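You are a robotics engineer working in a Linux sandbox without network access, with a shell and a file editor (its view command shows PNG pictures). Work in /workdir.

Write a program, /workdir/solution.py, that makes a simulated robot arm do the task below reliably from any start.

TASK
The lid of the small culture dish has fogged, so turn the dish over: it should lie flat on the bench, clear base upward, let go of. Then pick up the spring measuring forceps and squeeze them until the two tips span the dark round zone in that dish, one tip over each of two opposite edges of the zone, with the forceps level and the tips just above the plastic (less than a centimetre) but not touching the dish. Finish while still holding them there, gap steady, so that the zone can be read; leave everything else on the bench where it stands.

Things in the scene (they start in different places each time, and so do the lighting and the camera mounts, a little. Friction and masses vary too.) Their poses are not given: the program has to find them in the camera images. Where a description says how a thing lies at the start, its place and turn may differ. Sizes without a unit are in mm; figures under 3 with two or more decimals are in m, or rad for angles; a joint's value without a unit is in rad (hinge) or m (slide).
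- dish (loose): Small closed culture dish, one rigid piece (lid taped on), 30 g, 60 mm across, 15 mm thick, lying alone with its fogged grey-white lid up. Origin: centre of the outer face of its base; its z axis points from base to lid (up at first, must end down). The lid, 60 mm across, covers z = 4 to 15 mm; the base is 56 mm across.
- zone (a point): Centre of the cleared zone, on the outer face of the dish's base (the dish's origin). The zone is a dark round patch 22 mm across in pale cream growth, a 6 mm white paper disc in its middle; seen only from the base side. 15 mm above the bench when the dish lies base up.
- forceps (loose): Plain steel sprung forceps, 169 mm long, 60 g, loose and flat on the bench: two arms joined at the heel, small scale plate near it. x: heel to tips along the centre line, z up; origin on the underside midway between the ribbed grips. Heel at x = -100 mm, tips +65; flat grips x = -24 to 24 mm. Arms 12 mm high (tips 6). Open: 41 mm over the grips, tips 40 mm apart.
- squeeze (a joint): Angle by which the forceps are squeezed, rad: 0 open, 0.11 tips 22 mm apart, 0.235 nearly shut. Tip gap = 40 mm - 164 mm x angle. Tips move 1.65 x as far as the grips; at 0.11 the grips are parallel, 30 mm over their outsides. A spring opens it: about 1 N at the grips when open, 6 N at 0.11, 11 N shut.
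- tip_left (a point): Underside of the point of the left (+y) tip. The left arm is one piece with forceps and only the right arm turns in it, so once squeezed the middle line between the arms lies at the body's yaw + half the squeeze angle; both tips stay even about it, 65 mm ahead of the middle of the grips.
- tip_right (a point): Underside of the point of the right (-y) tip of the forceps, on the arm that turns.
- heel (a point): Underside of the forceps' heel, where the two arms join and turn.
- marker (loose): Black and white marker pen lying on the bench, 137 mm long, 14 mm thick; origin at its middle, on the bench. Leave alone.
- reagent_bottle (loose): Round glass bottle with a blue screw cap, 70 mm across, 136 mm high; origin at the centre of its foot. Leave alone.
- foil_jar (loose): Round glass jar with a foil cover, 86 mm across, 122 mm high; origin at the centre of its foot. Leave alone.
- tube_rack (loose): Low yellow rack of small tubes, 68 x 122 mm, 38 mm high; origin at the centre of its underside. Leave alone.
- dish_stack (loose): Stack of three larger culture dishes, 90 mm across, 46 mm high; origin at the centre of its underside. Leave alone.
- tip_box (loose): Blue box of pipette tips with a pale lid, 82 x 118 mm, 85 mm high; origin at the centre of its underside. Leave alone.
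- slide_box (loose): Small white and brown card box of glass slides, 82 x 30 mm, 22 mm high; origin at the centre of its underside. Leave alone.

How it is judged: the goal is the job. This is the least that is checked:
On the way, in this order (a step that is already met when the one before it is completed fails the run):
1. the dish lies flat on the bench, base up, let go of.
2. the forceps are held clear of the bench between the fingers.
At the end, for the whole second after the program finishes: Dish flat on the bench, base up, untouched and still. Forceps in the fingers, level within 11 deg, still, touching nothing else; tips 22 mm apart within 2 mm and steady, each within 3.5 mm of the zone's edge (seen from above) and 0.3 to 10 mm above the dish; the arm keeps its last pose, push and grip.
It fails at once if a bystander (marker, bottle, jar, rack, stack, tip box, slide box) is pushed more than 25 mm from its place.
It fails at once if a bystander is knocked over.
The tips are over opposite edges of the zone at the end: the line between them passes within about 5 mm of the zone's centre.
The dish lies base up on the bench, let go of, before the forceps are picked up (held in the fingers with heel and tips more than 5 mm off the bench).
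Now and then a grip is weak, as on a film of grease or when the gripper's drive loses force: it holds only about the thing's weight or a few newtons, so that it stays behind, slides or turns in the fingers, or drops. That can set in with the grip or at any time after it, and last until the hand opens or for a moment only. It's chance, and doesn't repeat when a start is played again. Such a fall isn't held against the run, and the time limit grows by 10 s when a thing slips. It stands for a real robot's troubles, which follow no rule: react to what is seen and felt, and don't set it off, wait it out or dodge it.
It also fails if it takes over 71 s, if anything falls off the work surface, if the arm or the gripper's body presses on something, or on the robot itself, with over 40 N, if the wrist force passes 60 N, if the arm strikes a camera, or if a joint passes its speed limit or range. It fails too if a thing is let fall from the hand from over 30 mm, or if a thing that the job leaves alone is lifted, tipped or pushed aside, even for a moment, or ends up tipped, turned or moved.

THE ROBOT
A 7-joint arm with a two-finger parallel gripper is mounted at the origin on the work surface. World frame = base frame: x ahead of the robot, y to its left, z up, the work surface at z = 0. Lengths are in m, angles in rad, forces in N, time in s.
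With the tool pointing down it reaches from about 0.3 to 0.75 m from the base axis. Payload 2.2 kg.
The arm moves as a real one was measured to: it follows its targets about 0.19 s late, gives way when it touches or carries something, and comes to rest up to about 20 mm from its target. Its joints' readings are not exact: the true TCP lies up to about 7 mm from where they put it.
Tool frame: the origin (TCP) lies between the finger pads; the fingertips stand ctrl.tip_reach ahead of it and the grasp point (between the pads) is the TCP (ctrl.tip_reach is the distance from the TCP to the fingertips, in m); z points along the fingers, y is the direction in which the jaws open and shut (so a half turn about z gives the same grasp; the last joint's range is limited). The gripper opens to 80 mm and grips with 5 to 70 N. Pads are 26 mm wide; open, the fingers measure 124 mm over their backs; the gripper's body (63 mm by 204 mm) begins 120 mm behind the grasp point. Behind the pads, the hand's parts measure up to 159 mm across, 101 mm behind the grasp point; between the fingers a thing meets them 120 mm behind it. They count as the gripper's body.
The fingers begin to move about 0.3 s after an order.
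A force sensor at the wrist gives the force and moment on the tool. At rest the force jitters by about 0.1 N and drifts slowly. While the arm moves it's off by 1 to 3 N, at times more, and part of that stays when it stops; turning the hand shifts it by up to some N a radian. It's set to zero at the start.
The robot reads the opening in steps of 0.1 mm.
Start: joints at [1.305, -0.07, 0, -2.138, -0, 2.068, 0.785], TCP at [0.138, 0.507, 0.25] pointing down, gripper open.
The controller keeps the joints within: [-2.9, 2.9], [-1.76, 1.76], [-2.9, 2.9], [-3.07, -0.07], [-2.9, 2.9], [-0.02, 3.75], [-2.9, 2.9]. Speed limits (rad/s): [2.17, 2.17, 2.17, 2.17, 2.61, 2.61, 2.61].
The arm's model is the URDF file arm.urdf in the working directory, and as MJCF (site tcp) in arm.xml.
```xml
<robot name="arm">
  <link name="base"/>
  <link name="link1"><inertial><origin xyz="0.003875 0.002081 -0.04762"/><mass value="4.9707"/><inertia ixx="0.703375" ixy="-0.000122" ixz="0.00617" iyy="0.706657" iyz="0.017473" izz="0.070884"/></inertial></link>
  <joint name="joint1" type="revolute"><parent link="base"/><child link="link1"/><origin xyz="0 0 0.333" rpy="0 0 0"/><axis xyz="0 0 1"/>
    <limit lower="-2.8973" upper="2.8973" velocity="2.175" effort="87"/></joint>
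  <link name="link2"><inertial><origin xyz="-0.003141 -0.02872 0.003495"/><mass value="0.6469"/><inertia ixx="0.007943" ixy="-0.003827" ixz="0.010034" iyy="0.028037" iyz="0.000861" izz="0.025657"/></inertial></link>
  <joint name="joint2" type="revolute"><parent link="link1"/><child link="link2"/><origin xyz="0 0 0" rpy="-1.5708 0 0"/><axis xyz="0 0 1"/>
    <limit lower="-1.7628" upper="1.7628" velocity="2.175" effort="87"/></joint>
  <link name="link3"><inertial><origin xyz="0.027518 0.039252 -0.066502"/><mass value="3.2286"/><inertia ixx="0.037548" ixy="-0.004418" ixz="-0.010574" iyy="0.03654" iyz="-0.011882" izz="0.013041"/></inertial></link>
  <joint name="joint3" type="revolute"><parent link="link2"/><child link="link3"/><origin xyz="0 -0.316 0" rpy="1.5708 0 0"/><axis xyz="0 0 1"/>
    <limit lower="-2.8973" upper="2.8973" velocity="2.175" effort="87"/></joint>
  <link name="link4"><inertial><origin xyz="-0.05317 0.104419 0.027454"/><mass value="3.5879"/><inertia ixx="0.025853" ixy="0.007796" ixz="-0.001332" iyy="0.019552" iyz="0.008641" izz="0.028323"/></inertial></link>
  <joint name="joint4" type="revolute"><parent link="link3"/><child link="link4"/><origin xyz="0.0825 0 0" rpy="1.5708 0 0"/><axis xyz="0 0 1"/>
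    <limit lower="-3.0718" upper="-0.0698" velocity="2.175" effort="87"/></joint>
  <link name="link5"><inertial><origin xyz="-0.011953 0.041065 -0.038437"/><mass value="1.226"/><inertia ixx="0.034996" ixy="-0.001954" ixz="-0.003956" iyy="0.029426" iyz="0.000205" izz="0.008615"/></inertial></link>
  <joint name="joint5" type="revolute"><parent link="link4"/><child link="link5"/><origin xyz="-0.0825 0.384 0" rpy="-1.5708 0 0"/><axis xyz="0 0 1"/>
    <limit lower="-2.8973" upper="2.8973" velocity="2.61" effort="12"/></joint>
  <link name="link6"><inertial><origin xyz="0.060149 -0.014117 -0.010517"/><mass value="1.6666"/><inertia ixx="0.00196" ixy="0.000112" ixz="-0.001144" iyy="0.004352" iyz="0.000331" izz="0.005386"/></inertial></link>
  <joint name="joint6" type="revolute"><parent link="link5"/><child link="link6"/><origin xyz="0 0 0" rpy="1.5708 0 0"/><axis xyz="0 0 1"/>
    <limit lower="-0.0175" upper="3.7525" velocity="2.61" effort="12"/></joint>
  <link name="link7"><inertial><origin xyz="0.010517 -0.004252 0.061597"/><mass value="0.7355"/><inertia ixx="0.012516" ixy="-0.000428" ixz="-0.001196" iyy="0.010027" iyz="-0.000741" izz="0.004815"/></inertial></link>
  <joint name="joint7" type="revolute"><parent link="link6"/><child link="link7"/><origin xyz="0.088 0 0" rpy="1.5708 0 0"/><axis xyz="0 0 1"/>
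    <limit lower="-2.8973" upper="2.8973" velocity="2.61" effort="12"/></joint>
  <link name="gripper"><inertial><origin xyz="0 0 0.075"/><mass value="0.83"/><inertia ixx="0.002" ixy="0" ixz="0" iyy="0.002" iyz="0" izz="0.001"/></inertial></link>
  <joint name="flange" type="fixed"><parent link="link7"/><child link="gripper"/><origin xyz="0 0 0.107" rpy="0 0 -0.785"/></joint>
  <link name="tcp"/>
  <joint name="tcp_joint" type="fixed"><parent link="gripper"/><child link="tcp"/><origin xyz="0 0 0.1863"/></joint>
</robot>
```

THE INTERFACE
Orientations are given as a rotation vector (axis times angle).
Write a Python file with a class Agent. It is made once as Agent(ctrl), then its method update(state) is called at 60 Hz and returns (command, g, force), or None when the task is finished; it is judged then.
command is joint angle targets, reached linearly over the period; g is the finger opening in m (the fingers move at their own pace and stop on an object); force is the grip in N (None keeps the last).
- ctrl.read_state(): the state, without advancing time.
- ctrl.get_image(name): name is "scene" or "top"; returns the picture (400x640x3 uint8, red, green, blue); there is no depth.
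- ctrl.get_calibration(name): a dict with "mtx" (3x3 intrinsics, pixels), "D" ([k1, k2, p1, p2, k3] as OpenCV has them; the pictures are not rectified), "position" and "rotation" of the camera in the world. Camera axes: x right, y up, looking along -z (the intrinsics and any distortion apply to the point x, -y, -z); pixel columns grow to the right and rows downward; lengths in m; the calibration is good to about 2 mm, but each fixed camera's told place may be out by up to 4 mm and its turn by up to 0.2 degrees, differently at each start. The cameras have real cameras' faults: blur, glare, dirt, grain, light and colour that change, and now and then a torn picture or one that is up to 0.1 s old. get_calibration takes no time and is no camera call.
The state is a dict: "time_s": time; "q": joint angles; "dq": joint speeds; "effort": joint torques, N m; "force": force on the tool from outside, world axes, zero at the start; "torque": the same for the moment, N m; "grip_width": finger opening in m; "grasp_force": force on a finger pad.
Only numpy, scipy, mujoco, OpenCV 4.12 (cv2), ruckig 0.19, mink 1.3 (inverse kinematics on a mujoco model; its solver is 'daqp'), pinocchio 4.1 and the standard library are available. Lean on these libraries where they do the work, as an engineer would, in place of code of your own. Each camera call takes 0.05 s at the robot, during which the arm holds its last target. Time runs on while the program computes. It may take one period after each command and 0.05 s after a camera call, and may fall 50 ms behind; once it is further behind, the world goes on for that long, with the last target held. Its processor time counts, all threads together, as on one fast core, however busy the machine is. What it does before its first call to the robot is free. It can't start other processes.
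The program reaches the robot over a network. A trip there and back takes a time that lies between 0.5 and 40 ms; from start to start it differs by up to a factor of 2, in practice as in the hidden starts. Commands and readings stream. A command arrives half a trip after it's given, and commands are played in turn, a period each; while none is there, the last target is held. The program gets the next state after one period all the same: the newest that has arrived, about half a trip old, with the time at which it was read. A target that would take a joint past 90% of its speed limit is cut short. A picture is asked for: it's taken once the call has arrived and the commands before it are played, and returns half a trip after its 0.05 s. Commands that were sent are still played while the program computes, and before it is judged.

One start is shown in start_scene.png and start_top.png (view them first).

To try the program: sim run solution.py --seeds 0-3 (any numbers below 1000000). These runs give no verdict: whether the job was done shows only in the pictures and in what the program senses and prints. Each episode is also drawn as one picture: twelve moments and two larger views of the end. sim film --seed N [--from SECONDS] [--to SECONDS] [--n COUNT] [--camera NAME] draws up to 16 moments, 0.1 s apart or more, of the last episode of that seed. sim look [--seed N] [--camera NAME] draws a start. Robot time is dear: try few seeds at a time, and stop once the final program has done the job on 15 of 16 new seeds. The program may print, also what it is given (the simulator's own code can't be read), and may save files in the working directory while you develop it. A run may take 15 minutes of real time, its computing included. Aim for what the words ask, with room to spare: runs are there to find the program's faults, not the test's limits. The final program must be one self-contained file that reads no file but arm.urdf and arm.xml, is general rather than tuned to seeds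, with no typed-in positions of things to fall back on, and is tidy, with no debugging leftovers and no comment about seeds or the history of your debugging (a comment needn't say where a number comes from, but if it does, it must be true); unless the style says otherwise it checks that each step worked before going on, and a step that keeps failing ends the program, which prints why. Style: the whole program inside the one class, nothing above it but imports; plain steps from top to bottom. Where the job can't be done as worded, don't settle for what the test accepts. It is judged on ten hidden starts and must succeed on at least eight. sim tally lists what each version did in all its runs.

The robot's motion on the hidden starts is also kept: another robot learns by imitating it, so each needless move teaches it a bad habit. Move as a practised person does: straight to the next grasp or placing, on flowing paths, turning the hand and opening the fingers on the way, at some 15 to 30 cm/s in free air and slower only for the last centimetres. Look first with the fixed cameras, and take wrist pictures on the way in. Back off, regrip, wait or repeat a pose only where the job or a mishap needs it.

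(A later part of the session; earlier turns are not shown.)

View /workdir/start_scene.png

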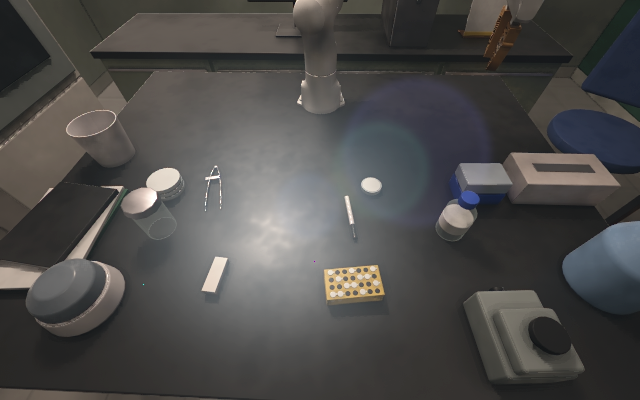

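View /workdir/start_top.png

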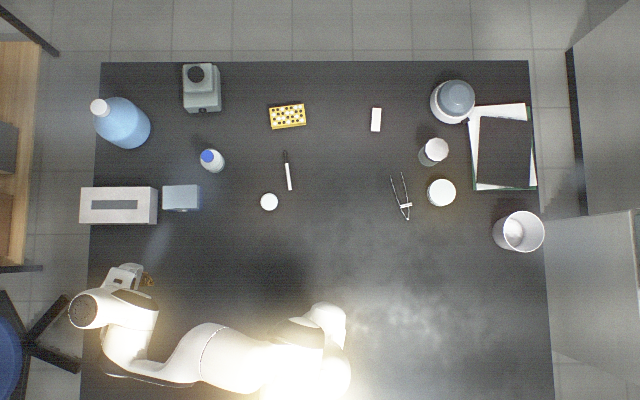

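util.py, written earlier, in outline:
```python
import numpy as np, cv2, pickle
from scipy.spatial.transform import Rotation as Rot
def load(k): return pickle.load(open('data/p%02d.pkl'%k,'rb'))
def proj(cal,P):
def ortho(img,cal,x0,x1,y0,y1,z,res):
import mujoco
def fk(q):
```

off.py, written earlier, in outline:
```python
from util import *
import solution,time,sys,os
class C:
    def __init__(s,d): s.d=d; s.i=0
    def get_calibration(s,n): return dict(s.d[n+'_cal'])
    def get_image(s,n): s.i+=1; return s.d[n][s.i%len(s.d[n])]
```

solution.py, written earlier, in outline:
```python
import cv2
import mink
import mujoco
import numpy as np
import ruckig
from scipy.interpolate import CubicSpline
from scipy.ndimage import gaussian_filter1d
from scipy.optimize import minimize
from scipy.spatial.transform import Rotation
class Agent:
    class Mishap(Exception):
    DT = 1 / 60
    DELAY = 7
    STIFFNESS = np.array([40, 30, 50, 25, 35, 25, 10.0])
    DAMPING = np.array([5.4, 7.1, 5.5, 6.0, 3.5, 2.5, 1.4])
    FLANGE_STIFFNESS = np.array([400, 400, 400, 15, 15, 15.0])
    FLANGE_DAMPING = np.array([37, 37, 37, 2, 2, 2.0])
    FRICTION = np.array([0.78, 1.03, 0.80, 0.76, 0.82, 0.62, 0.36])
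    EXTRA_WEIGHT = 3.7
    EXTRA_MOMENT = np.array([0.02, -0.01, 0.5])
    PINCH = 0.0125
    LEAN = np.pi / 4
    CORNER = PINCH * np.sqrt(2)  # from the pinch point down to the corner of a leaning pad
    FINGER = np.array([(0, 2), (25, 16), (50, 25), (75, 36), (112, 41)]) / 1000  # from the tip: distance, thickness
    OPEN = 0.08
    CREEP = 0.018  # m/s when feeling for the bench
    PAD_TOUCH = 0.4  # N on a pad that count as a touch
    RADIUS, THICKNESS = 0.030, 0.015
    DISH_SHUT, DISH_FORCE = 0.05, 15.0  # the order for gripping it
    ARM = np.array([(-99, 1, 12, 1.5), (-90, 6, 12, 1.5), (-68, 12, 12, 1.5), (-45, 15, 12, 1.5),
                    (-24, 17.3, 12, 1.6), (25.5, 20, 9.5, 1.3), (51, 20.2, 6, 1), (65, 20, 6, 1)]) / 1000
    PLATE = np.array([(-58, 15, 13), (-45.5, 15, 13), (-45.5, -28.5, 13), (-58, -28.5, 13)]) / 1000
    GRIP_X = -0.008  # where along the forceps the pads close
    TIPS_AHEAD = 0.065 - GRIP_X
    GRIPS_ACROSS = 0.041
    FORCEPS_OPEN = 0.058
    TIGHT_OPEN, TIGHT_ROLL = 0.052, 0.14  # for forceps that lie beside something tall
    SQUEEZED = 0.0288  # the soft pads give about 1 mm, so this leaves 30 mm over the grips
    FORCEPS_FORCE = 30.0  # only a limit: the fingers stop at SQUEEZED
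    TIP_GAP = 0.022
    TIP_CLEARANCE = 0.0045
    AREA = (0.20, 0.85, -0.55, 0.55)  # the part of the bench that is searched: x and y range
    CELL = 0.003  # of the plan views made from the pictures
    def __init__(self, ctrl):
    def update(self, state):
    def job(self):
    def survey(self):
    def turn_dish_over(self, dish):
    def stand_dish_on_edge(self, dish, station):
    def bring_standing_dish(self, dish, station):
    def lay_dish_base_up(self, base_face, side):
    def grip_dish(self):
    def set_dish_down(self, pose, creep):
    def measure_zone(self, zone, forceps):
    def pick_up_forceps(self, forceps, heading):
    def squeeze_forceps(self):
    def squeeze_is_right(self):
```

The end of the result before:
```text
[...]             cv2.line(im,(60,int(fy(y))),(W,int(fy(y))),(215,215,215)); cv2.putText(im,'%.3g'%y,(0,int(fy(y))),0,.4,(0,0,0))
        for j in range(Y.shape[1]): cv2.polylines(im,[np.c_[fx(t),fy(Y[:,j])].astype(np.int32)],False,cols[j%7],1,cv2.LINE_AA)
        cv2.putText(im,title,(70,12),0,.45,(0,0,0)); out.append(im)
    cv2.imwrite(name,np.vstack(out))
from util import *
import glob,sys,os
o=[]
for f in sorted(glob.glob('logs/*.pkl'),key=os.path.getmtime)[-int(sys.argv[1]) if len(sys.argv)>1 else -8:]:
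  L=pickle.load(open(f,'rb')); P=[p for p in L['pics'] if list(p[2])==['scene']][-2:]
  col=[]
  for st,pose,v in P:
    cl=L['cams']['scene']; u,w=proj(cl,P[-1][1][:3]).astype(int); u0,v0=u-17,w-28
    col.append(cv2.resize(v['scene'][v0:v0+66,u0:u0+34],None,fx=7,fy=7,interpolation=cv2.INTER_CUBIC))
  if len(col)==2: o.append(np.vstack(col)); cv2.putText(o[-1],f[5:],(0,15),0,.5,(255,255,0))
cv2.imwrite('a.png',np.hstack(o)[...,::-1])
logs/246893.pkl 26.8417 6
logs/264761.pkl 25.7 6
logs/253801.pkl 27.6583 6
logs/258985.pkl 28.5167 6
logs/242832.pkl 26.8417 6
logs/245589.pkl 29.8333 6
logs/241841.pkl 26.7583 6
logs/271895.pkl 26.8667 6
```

```bash
cd /workdir && cat > diag.py <<'E'
Base2 = Agent
class Agent(Base2):
    def find_forceps(s, views, dish):
        f=super().find_forceps(views,dish); print('forceps',f,'dish',dish); return f
    def fit(s, picture, name, parts, starts, steps, hidden=None, spread=np.inf):
        r=super().fit(picture,name,parts,starts,steps,hidden,spread); print('%.1f'%s.state['time_s'],'fit',name,r[0],round(float(r[1]),2)); return r
    def hand_offset(s,p,n):
        r=super().hand_offset(p,n); print('hand',n,r); return r
    def fit_held_forceps(s,p,z):
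        r=super().fit_held_forceps(p,z); print('held',r,'pad',np.ptp(s.pad_forces),s.state['grasp_force'],s.state['grip_width']); return r
    def back_off_and_look(s,m):
        print('STOP',m,s.state['grasp_force'],s.state['grip_width']); s.halt=True; yield; 
    def reseat_forceps(s,*a):
        s.halt=True; yield
    halt=False
    def update(s,st):
        if s.halt: s.steps=iter(())
        return super().update(st)
E
cat solution.py devtail.py diag.py > dev.py; sim run dev.py --seeds 200,203
```

```text
seed 200: ran (23.22 s, 0.37 s of it while the program computed)
  peaks (forces smoothed over 0.04 s; joint_speed as a share of its limit): {'wrist_N': 5.89, 'joint_speed': 0.7}
  printed:
    0.0 fit top [0.627  0.1554] 0.98
    0.0 fit scene [0.6322 0.1584] 0.93
    0.0 fit top [ 0.4592 -0.1798 -3.1105] 0.68
    0.0 fit scene [ 0.4633 -0.1761 -3.127 ] 0.38
    forceps {'top': array([ 0.4592, -0.1798]), 'scene': array([ 0.4633, -0.1761]), 'heading': np.float64(-3.1104758726453245), 'trust': {'top': np.float64(0.4627320706071616), 'scene': np.float64(0.1439242225077388)}} dish {'top': array([0.627 , 0.1554]), 'scene': array([0.6322, 0.1584]), 'lies': 'lid up', 'trust': {'top': np.float64(0.9577853628006691), 'scene': np.float64(0.8683617170309413)}}
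    hand top (array([-0.0104,  0.007 ]), 0.796015202999115)
    hand scene (array([0.004 , 0.0016]), 0.6861185431480408)
    17.1 fit top [0.5352 0.0763] 0.87
    hand scene (array([-0.0034,  0.0021]), 0.9604596495628357)
    STOP the fingers missed the forceps' grips 0.09775257232831791 0.028764
    logs/266514.pkl
seed 203: ran (25.87 s, 0.38 s of it while the program computed)
  peaks (forces smoothed over 0.04 s; joint_speed as a share of its limit): {'wrist_N': 5.46, 'joint_speed': 0.73}
  printed:
    0.0 fit top [0.5117 0.148 ] 0.97
    0.0 fit scene [0.5168 0.1395] 0.73
    0.0 fit top [ 0.5025 -0.1014  0.2173] 0.79
    0.0 fit scene [ 0.5069 -0.108   0.2534] 0.66
    forceps {'top': array([ 0.5025, -0.1014]), 'scene': array([ 0.5069, -0.108 ]), 'heading': np.float64(0.21731791696373584), 'trust': {'top': np.float64(0.6311262652438663), 'scene': np.float64(0.43809827406745416)}} dish {'top': array([0.5117, 0.148 ]), 'scene': array([0.5168, 0.1395]), 'lies': 'lid up', 'trust': {'top': np.float64(0.9461890326646248), 'scene': np.float64(0.5305924460056147)}}
    hand top (array([-0.0081,  0.0142]), 0.5807182192802429)
    hand scene (array([ 0.0032, -0.0215]), 1.0000004768371582)
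    17.2 fit top [0.4774 0.1258] 0.82
    hand scene (array([-0.0314,  0.0169]), 0.04355218634009361)
    24.2 fit scene [0.4825 0.1176] 0.65
    The forceps do not sit right in the fingers: laying them down to grip them again.
    logs/277321.pkl
seed 200 drawn, picture: /workdir/pics/film_94_200.png
seed 203 drawn, picture: /workdir/pics/film_94_203.png
2 run
```

```bash
cd /workdir && python - <<'E'
from util import *
L=pickle.load(open('logs/277321.pkl','rb'))
print([(p[0]['time_s'],list(p[2])) for p in L['pics']])
o=[]
for st,pose,v in L['pics']:
    if 'scene' in v:
        u,w=proj(L['cams']['scene'],pose[:3] if st['time_s']>1 else np.array([.51,.14,0])).astype(int)
        o.append(cv2.resize(v['scene'][w-45:w+55,u-45:u+45],None,fx=4,fy=4,interpolation=cv2.INTER_CUBIC))
L2=pickle.load(open('logs/266514.pkl','rb')); v=L2['pics'][0][2]
p=[]
for n in ('top','scene'):
    p.append(ortho(v[n],L2['cams'][n],.38,.64,-.28,-.08,.01,.26/400)[:400])
a=np.hstack(o); b=np.hstack(p); b=np.pad(b,((0,0),(0,a.shape[1]-b.shape[1]),(0,0)))
cv2.imwrite('a.png',np.vstack([a,b])[...,::-1])
E
```

View /workdir/a.png

```text
[(0.0, ['top', 'scene']), (4.0667, ['top', 'scene']), (17.1583, ['top']), (19.5417, ['scene']), (24.1917, ['scene'])]
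```

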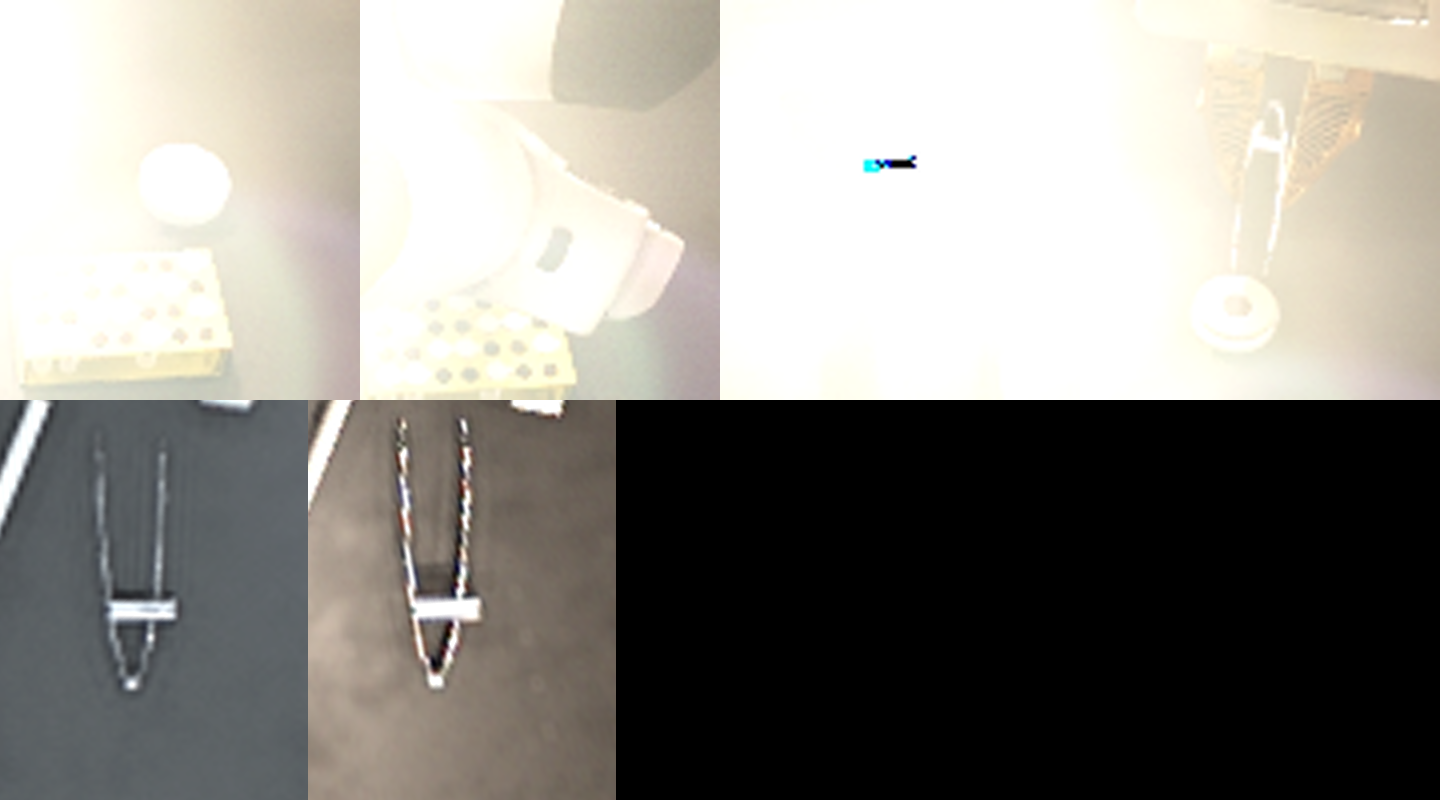

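```bash
cd /workdir && python - <<'E'
from util import *
L=pickle.load(open('logs/277321.pkl','rb'))
a=np.hstack([L['pics'][0][2]['scene'],L['pics'][0][2]['top']]); b=np.hstack([L['pics'][-1][2]['scene'],L['pics'][2][2]['top']])
cv2.imwrite('a.png',np.vstack([a,b])[...,::-1])
o=[]
for k in range(48):
    d=load(k); im=cv2.resize(d['scene'][0],(240,150),interpolation=cv2.INTER_AREA); cv2.putText(im,str(k),(0,12),0,.5,(255,0,0)); o.append(im)
cv2.imwrite('b.png',np.vstack([np.hstack(o[i:i+8]) for i in range(0,48,8)])[...,::-1])
o=[]
for k in range(48):
    d=load(k); im=cv2.resize(d['top'][0],(240,150),interpolation=cv2.INTER_AREA); cv2.putText(im,str(k),(0,12),0,.5,(255,0,0)); o.append(im)
cv2.imwrite('c.png',np.vstack([np.hstack(o[i:i+8]) for i in range(0,48,8)])[...,::-1])
E
```

View /workdir/a.png

View /workdir/b.png

View /workdir/c.png

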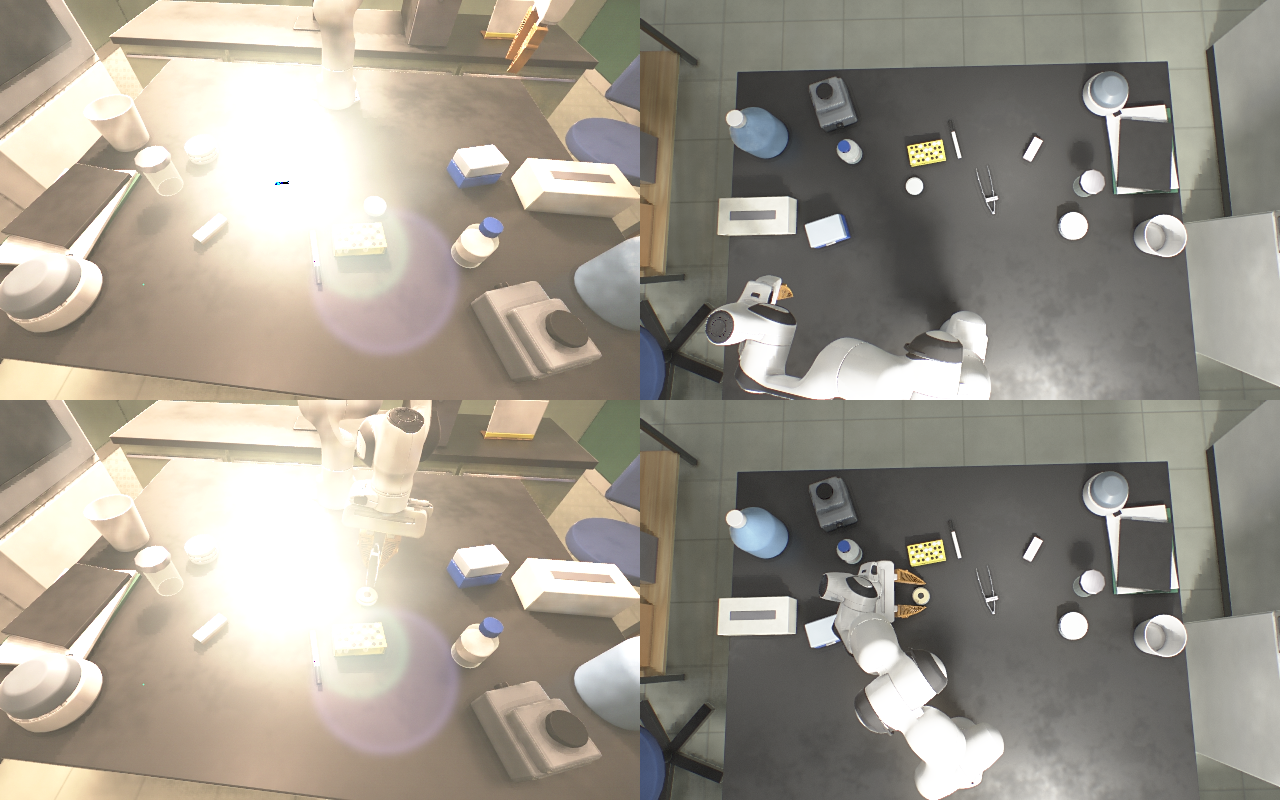

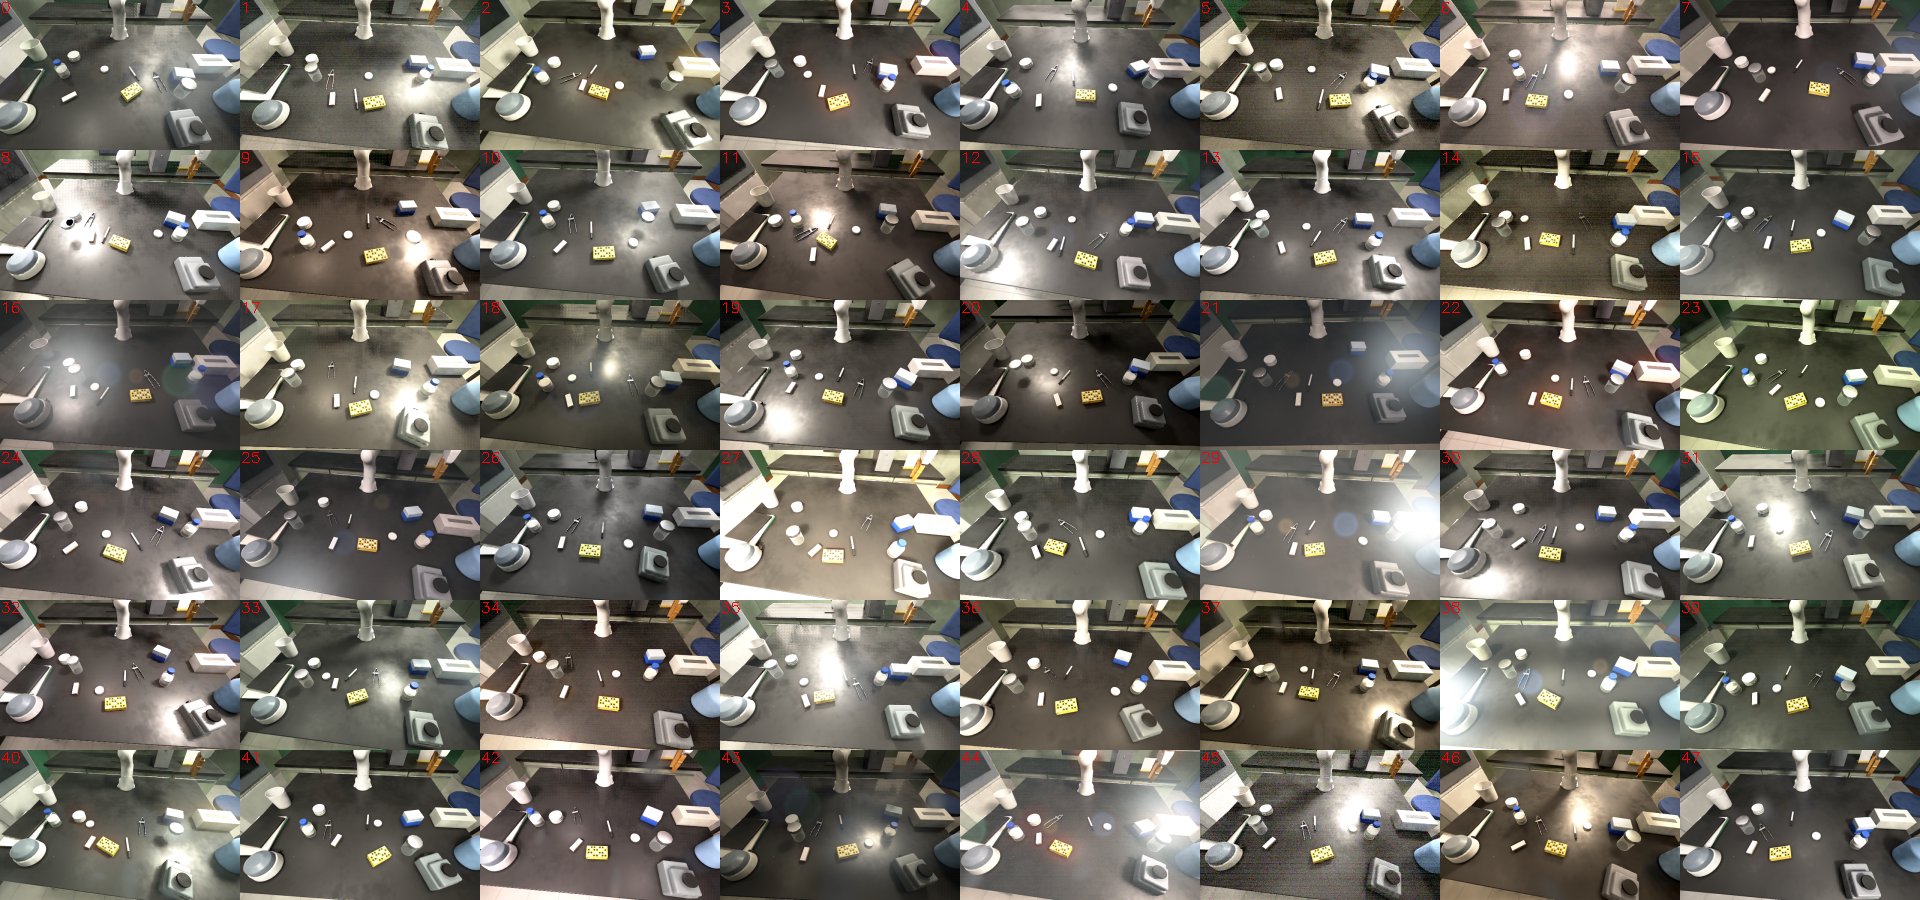

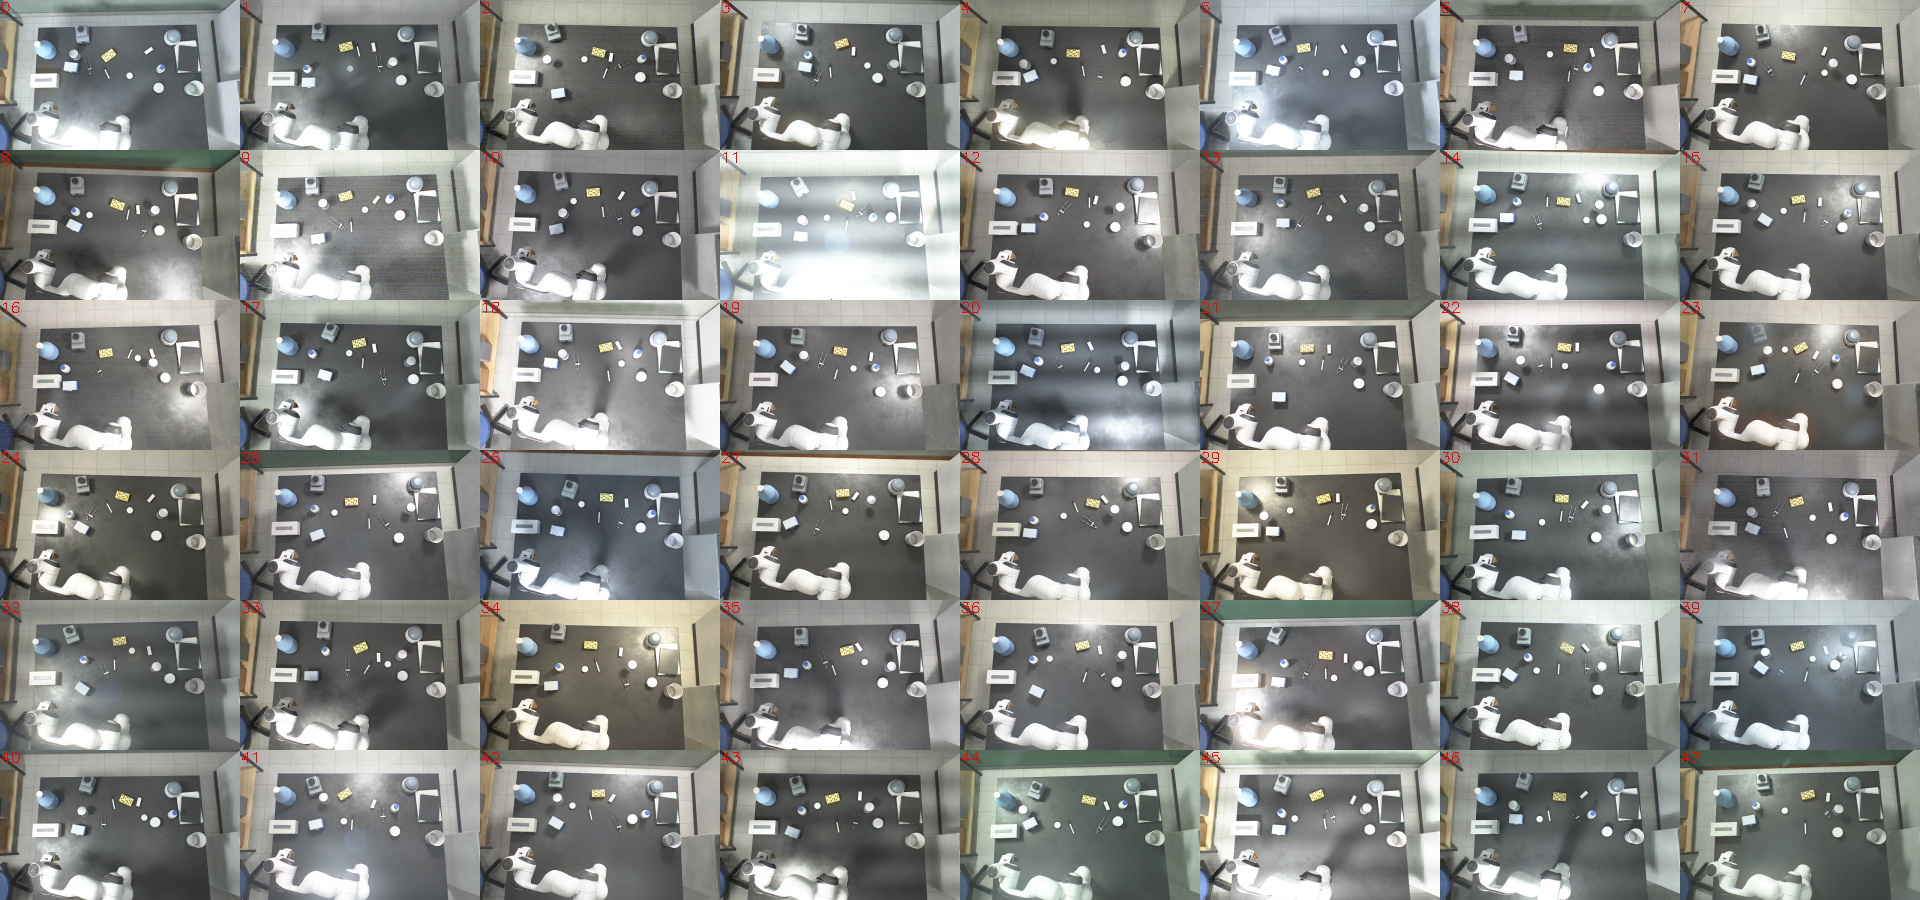

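```bash
cd /workdir && cat > marg.py <<'E'
from util import *
import solution,glob,time
from off import C
np.set_printoptions(precision=3,suppress=True,linewidth=200)
sets=[]
for k in range(48):
    d=load(k); sets.append((str(k),{n:d[n+'_cal'] for n in ('top','scene')},{n:np.float32(np.median(d[n][:3],axis=0)) for n in ('top','scene')}))
for f in sorted(glob.glob('logs/*.pkl')):
    L=pickle.load(open(f,'rb'))
    if L.get('pics') and len(L['pics'][0][2])==2 and not any(np.allclose(s[1]['top']['position'],L['cams']['top']['position']) for s in sets):
        sets.append((f[5:-4],L['cams'],{n:np.float32(v) for n,v in L['pics'][0][2].items()}))
a=solution.Agent(C(load(0)))
def use(s):
    a.cameras={n:dict(c) for n,c in s[1].items()}
    for c in a.cameras.values(): c['axes']=Rot.from_rotvec(c['rotation']).as_matrix()*[1,-1,-1]
    return s[2]
if __name__=='__main__':
  R=[]
  for s in sets:
    v=use(s); bp=a.band_pass(a.plan_view(v['top'].mean(2),'top',.012)); row=[]; truth=None
    lev=np.percentile(np.abs(bp),97)
    for mode in (2,1,0):
        p=bp if mode==0 else np.tanh(bp/(lev*(.5 if mode==1 else .25)))
        S=np.array([cv2.matchTemplate(p,t,cv2.TM_CCOEFF_NORMED) for y,t in a.forceps_templates])
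        if truth is None: truth=np.unravel_index(S.argmax(),S.shape)
        i,r,c=truth; m=np.zeros(S.shape,bool); m[np.arange(i-4,i+5)%72,max(r-8,0):r+9,max(c-8,0):c+9]=True
        row+=[S[m].max(),S[~m].max()]
    R.append(row); print(s[0],np.array(row),np.array(truth))
  R=np.array(R); print(np.sort(R[:,::2]/R[:,1::2],0)[:6])
E
python marg.py
```

```text
0 [0.564 0.39  0.613 0.42  0.647 0.457] [39 60 51]
1 [0.612 0.312 0.651 0.337 0.737 0.432] [ 37  54 214]
2 [0.596 0.323 0.663 0.388 0.668 0.452] [ 24  56 228]
3 [0.492 0.374 0.545 0.414 0.668 0.478] [ 32 105  79]
4 [0.648 0.406 0.7   0.471 0.75  0.612] [ 33  84 214]
5 [0.617 0.322 0.675 0.382 0.748 0.536] [ 28  63 104]
6 [0.468 0.273 0.512 0.327 0.547 0.381] [ 33  59 208]
7 [0.658 0.385 0.715 0.42  0.8   0.529] [44 75 44]
8 [0.598 0.269 0.655 0.304 0.76  0.429] [ 35  97 232]
9 [0.526 0.258 0.635 0.32  0.762 0.407] [47 86 79]
10 [0.668 0.396 0.732 0.421 0.807 0.458] [ 40  68 212]
11 [0.476 0.331 0.536 0.382 0.674 0.437] [ 26  49 224]
12 [0.709 0.29  0.766 0.323 0.861 0.436] [ 28  41 106]
13 [0.627 0.295 0.73  0.348 0.862 0.432] [29 84 94]
14 [0.626 0.341 0.69  0.386 0.777 0.446] [41 87 84]
15 [0.533 0.379 0.601 0.413 0.698 0.501] [ 30  75 233]
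16 [0.518 0.297 0.585 0.346 0.692 0.508] [41 66 77]
17 [0.66  0.366 0.709 0.403 0.755 0.442] [ 38  97 216]
18 [0.621 0.386 0.674 0.424 0.763 0.473] [38 55 73]
19 [0.659 0.347 0.714 0.378 0.814 0.444] [ 32  43 100]
20 [0.675 0.362 0.732 0.404 0.807 0.552] [42 62 88]
21 [0.662 0.359 0.723 0.399 0.794 0.445] [ 30  58 226]
22 [0.553 0.27  0.623 0.305 0.73  0.366] [39 53 83]
23 [0.617 0.372 0.675 0.413 0.763 0.532] [ 28  77 213]
24 [0.634 0.335 0.706 0.371 0.804 0.438] [30 56 59]
25 [0.61  0.368 0.681 0.413 0.76  0.465] [ 42  92 227]
26 [0.724 0.404 0.782 0.433 0.845 0.559] [ 32  77 218]
27 [0.715 0.351 0.767 0.394 0.828 0.526] [ 31 101  85]
28 [0.665 0.288 0.724 0.325 0.789 0.396] [ 47  81 172]
29 [0.586 0.355 0.635 0.388 0.703 0.445] [ 33  51 221]
30 [0.514 0.348 0.548 0.38  0.568 0.442] [ 32  56 191]
31 [0.625 0.333 0.73  0.397 0.836 0.461] [30 37 88]
32 [0.58  0.337 0.617 0.363 0.624 0.42 ] [ 40  83 103]
33 [0.738 0.379 0.794 0.426 0.847 0.542] [ 36  73 110]
34 [0.622 0.359 0.707 0.392 0.811 0.549] [ 39 109 232]
35 [0.656 0.353 0.694 0.393 0.659 0.438] [40 41 99]
36 [0.655 0.378 0.724 0.417 0.826 0.473] [ 44  86 220]
37 [0.587 0.336 0.665 0.392 0.775 0.53 ] [ 31  74 108]
38 [0.551 0.387 0.61  0.417 0.707 0.467] [ 35  65 232]
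39 [0.746 0.386 0.801 0.42  0.83  0.518] [ 29  71 106]
40 [0.668 0.363 0.734 0.405 0.809 0.504] [36 78 96]
41 [0.465 0.309 0.495 0.338 0.58  0.419] [ 37  61 219]
42 [0.606 0.375 0.661 0.403 0.75  0.49 ] [ 40  90 210]
43 [0.658 0.389 0.706 0.445 0.775 0.574] [ 33  76 202]
44 [0.653 0.392 0.702 0.427 0.761 0.471] [ 29  92 221]
45 [0.513 0.334 0.56  0.367 0.611 0.401] [ 40  59 183]
46 [0.587 0.361 0.652 0.39  0.724 0.435] [ 42  67 198]
47 [0.5   0.386 0.542 0.418 0.592 0.455] [ 44  53 220]
241841 [0.568 0.32  0.6   0.359 0.663 0.457] [ 42 109 244]
242832 [0.6   0.378 0.67  0.416 0.748 0.504] [ 40  67 195]
245589 [0.506 0.368 0.571 0.404 0.702 0.455] [32 53 66]
246893 [0.526 0.332 0.56  0.375 0.579 0.482] [ 35  74 205]
253801 [0.592 0.381 0.649 0.417 0.732 0.459] [35 66 81]
258985 [0.585 0.399 0.621 0.424 0.711 0.545] [40 52 65]
264761 [0.682 0.359 0.761 0.409 0.849 0.449] [ 40  81 190]
266514 [0.53  0.365 0.528 0.426 0.478 0.555] [ 36  66 203]
271895 [0.582 0.362 0.63  0.4   0.691 0.53 ] [ 36  76 191]
277321 [0.64  0.377 0.697 0.419 0.77  0.529] [ 39  81 182]
[[1.295 1.238 0.861]
 [1.316 1.296 1.202]
 [1.376 1.317 1.224]
 [1.405 1.404 1.285]
 [1.425 1.413 1.303]
 [1.441 1.443 1.303]]
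```

```bash
cd /workdir && cat > marg2.py <<'E'
from marg import *
R=[]
modes=[(.25,cv2.TM_CCOEFF_NORMED),(.25,cv2.TM_CCORR),(.12,cv2.TM_CCORR),(.06,cv2.TM_CCORR),(.5,cv2.TM_CCORR)]
for s in sets:
    v=use(s); bp=a.band_pass(a.plan_view(v['top'].mean(2),'top',.012)); row=[]; truth=None
    lev=np.percentile(np.abs(bp),97)
    for k,mode in modes:
        p=np.tanh(bp/np.float32(lev*k))
        S=np.array([cv2.matchTemplate(p,t/np.abs(t).sum(),mode) for y,t in a.forceps_templates])
        if truth is None: truth=np.unravel_index(S.argmax(),S.shape)
        i,r,c=truth; m=np.zeros(S.shape,bool); m[np.arange(i-4,i+5)%72,max(r-8,0):r+9,max(c-8,0):c+9]=True
        row+=[S[m].max(),S[~m].max()]
    R.append(row)
R=np.array(R); print(np.sort(R[:,::2]/R[:,1::2],0)[:6]); print(R.min(0),R.max(0))
E
python marg2.py
cat > g.py <<'E'
from marg import *
L=pickle.load(open('logs/277321.pkl','rb')); use((0,L['cams'],0))
st,pose,v=L['pics'][-1]; a.state=st; a.pose=pose; pic=np.float32(v['scene'])
of=a.fit
def fit(*x,**k):
    r=of(*x,**k); print('fit',r[0]*1000,r[1],r[2].ravel()); return r
a.fit=fit
c=a.fit_dish(pic,'scene',np.array([.483,.118]),'base up'); print(c)
print(a.hand_offset(pic,'scene')); p,_=a.felt_hand(); print(p,pose)
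u,w=proj(L['cams']['scene'],p+[0,0,.04]).astype(int); print(pic[w,u-22:u+23:2].astype(int).T)
a.bench=pose[2]-a.PINCH-.015-.0045-.012; a.half_turn=round(pose[3]/np.pi)*np.pi
for off in ([0,0],[-.003,.004],[.003,-.003]):
  a.offsets['scene']=np.array(off); print(a.fit_held_forceps(pic,c[0]))
v=use([s for s in sets if s[0]=='277321'][0]); a.first_views=v; d=a.find_dish(v,a.spot_flat_dish(v),('lid up',)); a.first_dish=d['top']; f=a.find_forceps(v,d); a.map_obstacles(f,True); print(a.choose_station(a.place_of(d)))
spots=np.array([(x,y) for x in (.455,.485,.53,.58) for y in np.arange(-.22,.221,.04)])
px=a.project('scene',np.c_[spots-[.06,0],np.zeros(len(spots))]).astype(int); print(cv2.blur(v['scene'].mean(2),(25,45))[px[:,1],px[:,0]].reshape(4,-1).astype(int))
E
python g.py
```

```text
[[1.295 1.522 1.618 1.515 1.366]
 [1.316 1.589 1.671 1.626 1.467]
 [1.376 1.731 1.672 1.681 1.564]
 [1.405 1.75  1.755 1.701 1.618]
 [1.425 1.752 1.764 1.746 1.623]
 [1.441 1.765 1.791 1.788 1.665]]
[0.465 0.258 0.563 0.336 0.606 0.357 0.624 0.367 0.486 0.313] [0.746 0.406 0.848 0.421 0.889 0.432 0.908 0.473 0.772 0.39 ]
fit [482.314 117.67 ] 0.6191475709507606 [ 8.83  11.167 24.848  7.856  6.411  3.252  9.422 14.609 27.707  7.29   5.068  5.975]
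(array([0.482, 0.118]), np.float64(0.6191475709507606), np.False_)
(array([ 0.004, -0.001]), 0.6871077418327332)
[0.393 0.133 0.046] [ 0.393  0.134  0.046 -0.171  0.    -0.   ]
[[255 254 253 252 252 245 249 251 239 255 255 255 255 255 255 236 227 225 232 213 236 229 214]
 [250 248 247 245 241 234 238 240 228 255 255 255 255 255 253 219 212 209 215 195 210 207 200]
 [234 233 232 229 220 210 216 218 203 254 255 255 251 242 229 194 186 183 190 171 179 181 176]]
fit [-5.355 -0.382 31.882 -1.078] 0.7340624138424175 [23.556 -0.799 25.183 20.548 33.349]
(array([0.464, 0.123]), np.True_)
fit [-5.355 -0.382 31.882 -1.078] 0.7340624138424175 [23.556 -0.799 25.183 20.548 33.349]
(array([0.464, 0.123]), np.True_)
fit [-5.355 -0.382 31.882 -1.078] 0.7340624138424175 [23.556 -0.799 25.183 20.548 33.349]
(array([0.464, 0.123]), np.True_)
fit [511.661 148.015] 0.9727219708964246 [  3.191   4.671   5.476 -31.738 -27.744 -18.027 191.315 195.491 193.325]
fit [516.807 139.474] 0.7284170824504425 [ 3.65   9.502 10.329 10.747 14.073 21.671  8.732 15.271 34.071]
fit [ 502.509 -101.366  217.318] 0.7944339275508482 [-87.328 -99.575 116.915 114.32  172.11 ]
fit [ 506.917 -108.044  253.384] 0.661889170531936 [   0.6     -0.819    3.371   -2.034 -145.782]
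[0.485 0.14 ]
[[255 253 249 251 255 255 254 253 245 233 218 201]
 [255 253 249 251 255 255 254 253 247 237 220 200]
 [255 254 249 250 255 255 254 253 249 242 225 202]
 [254 255 251 249 255 254 254 253 250 245 229 204]]
```

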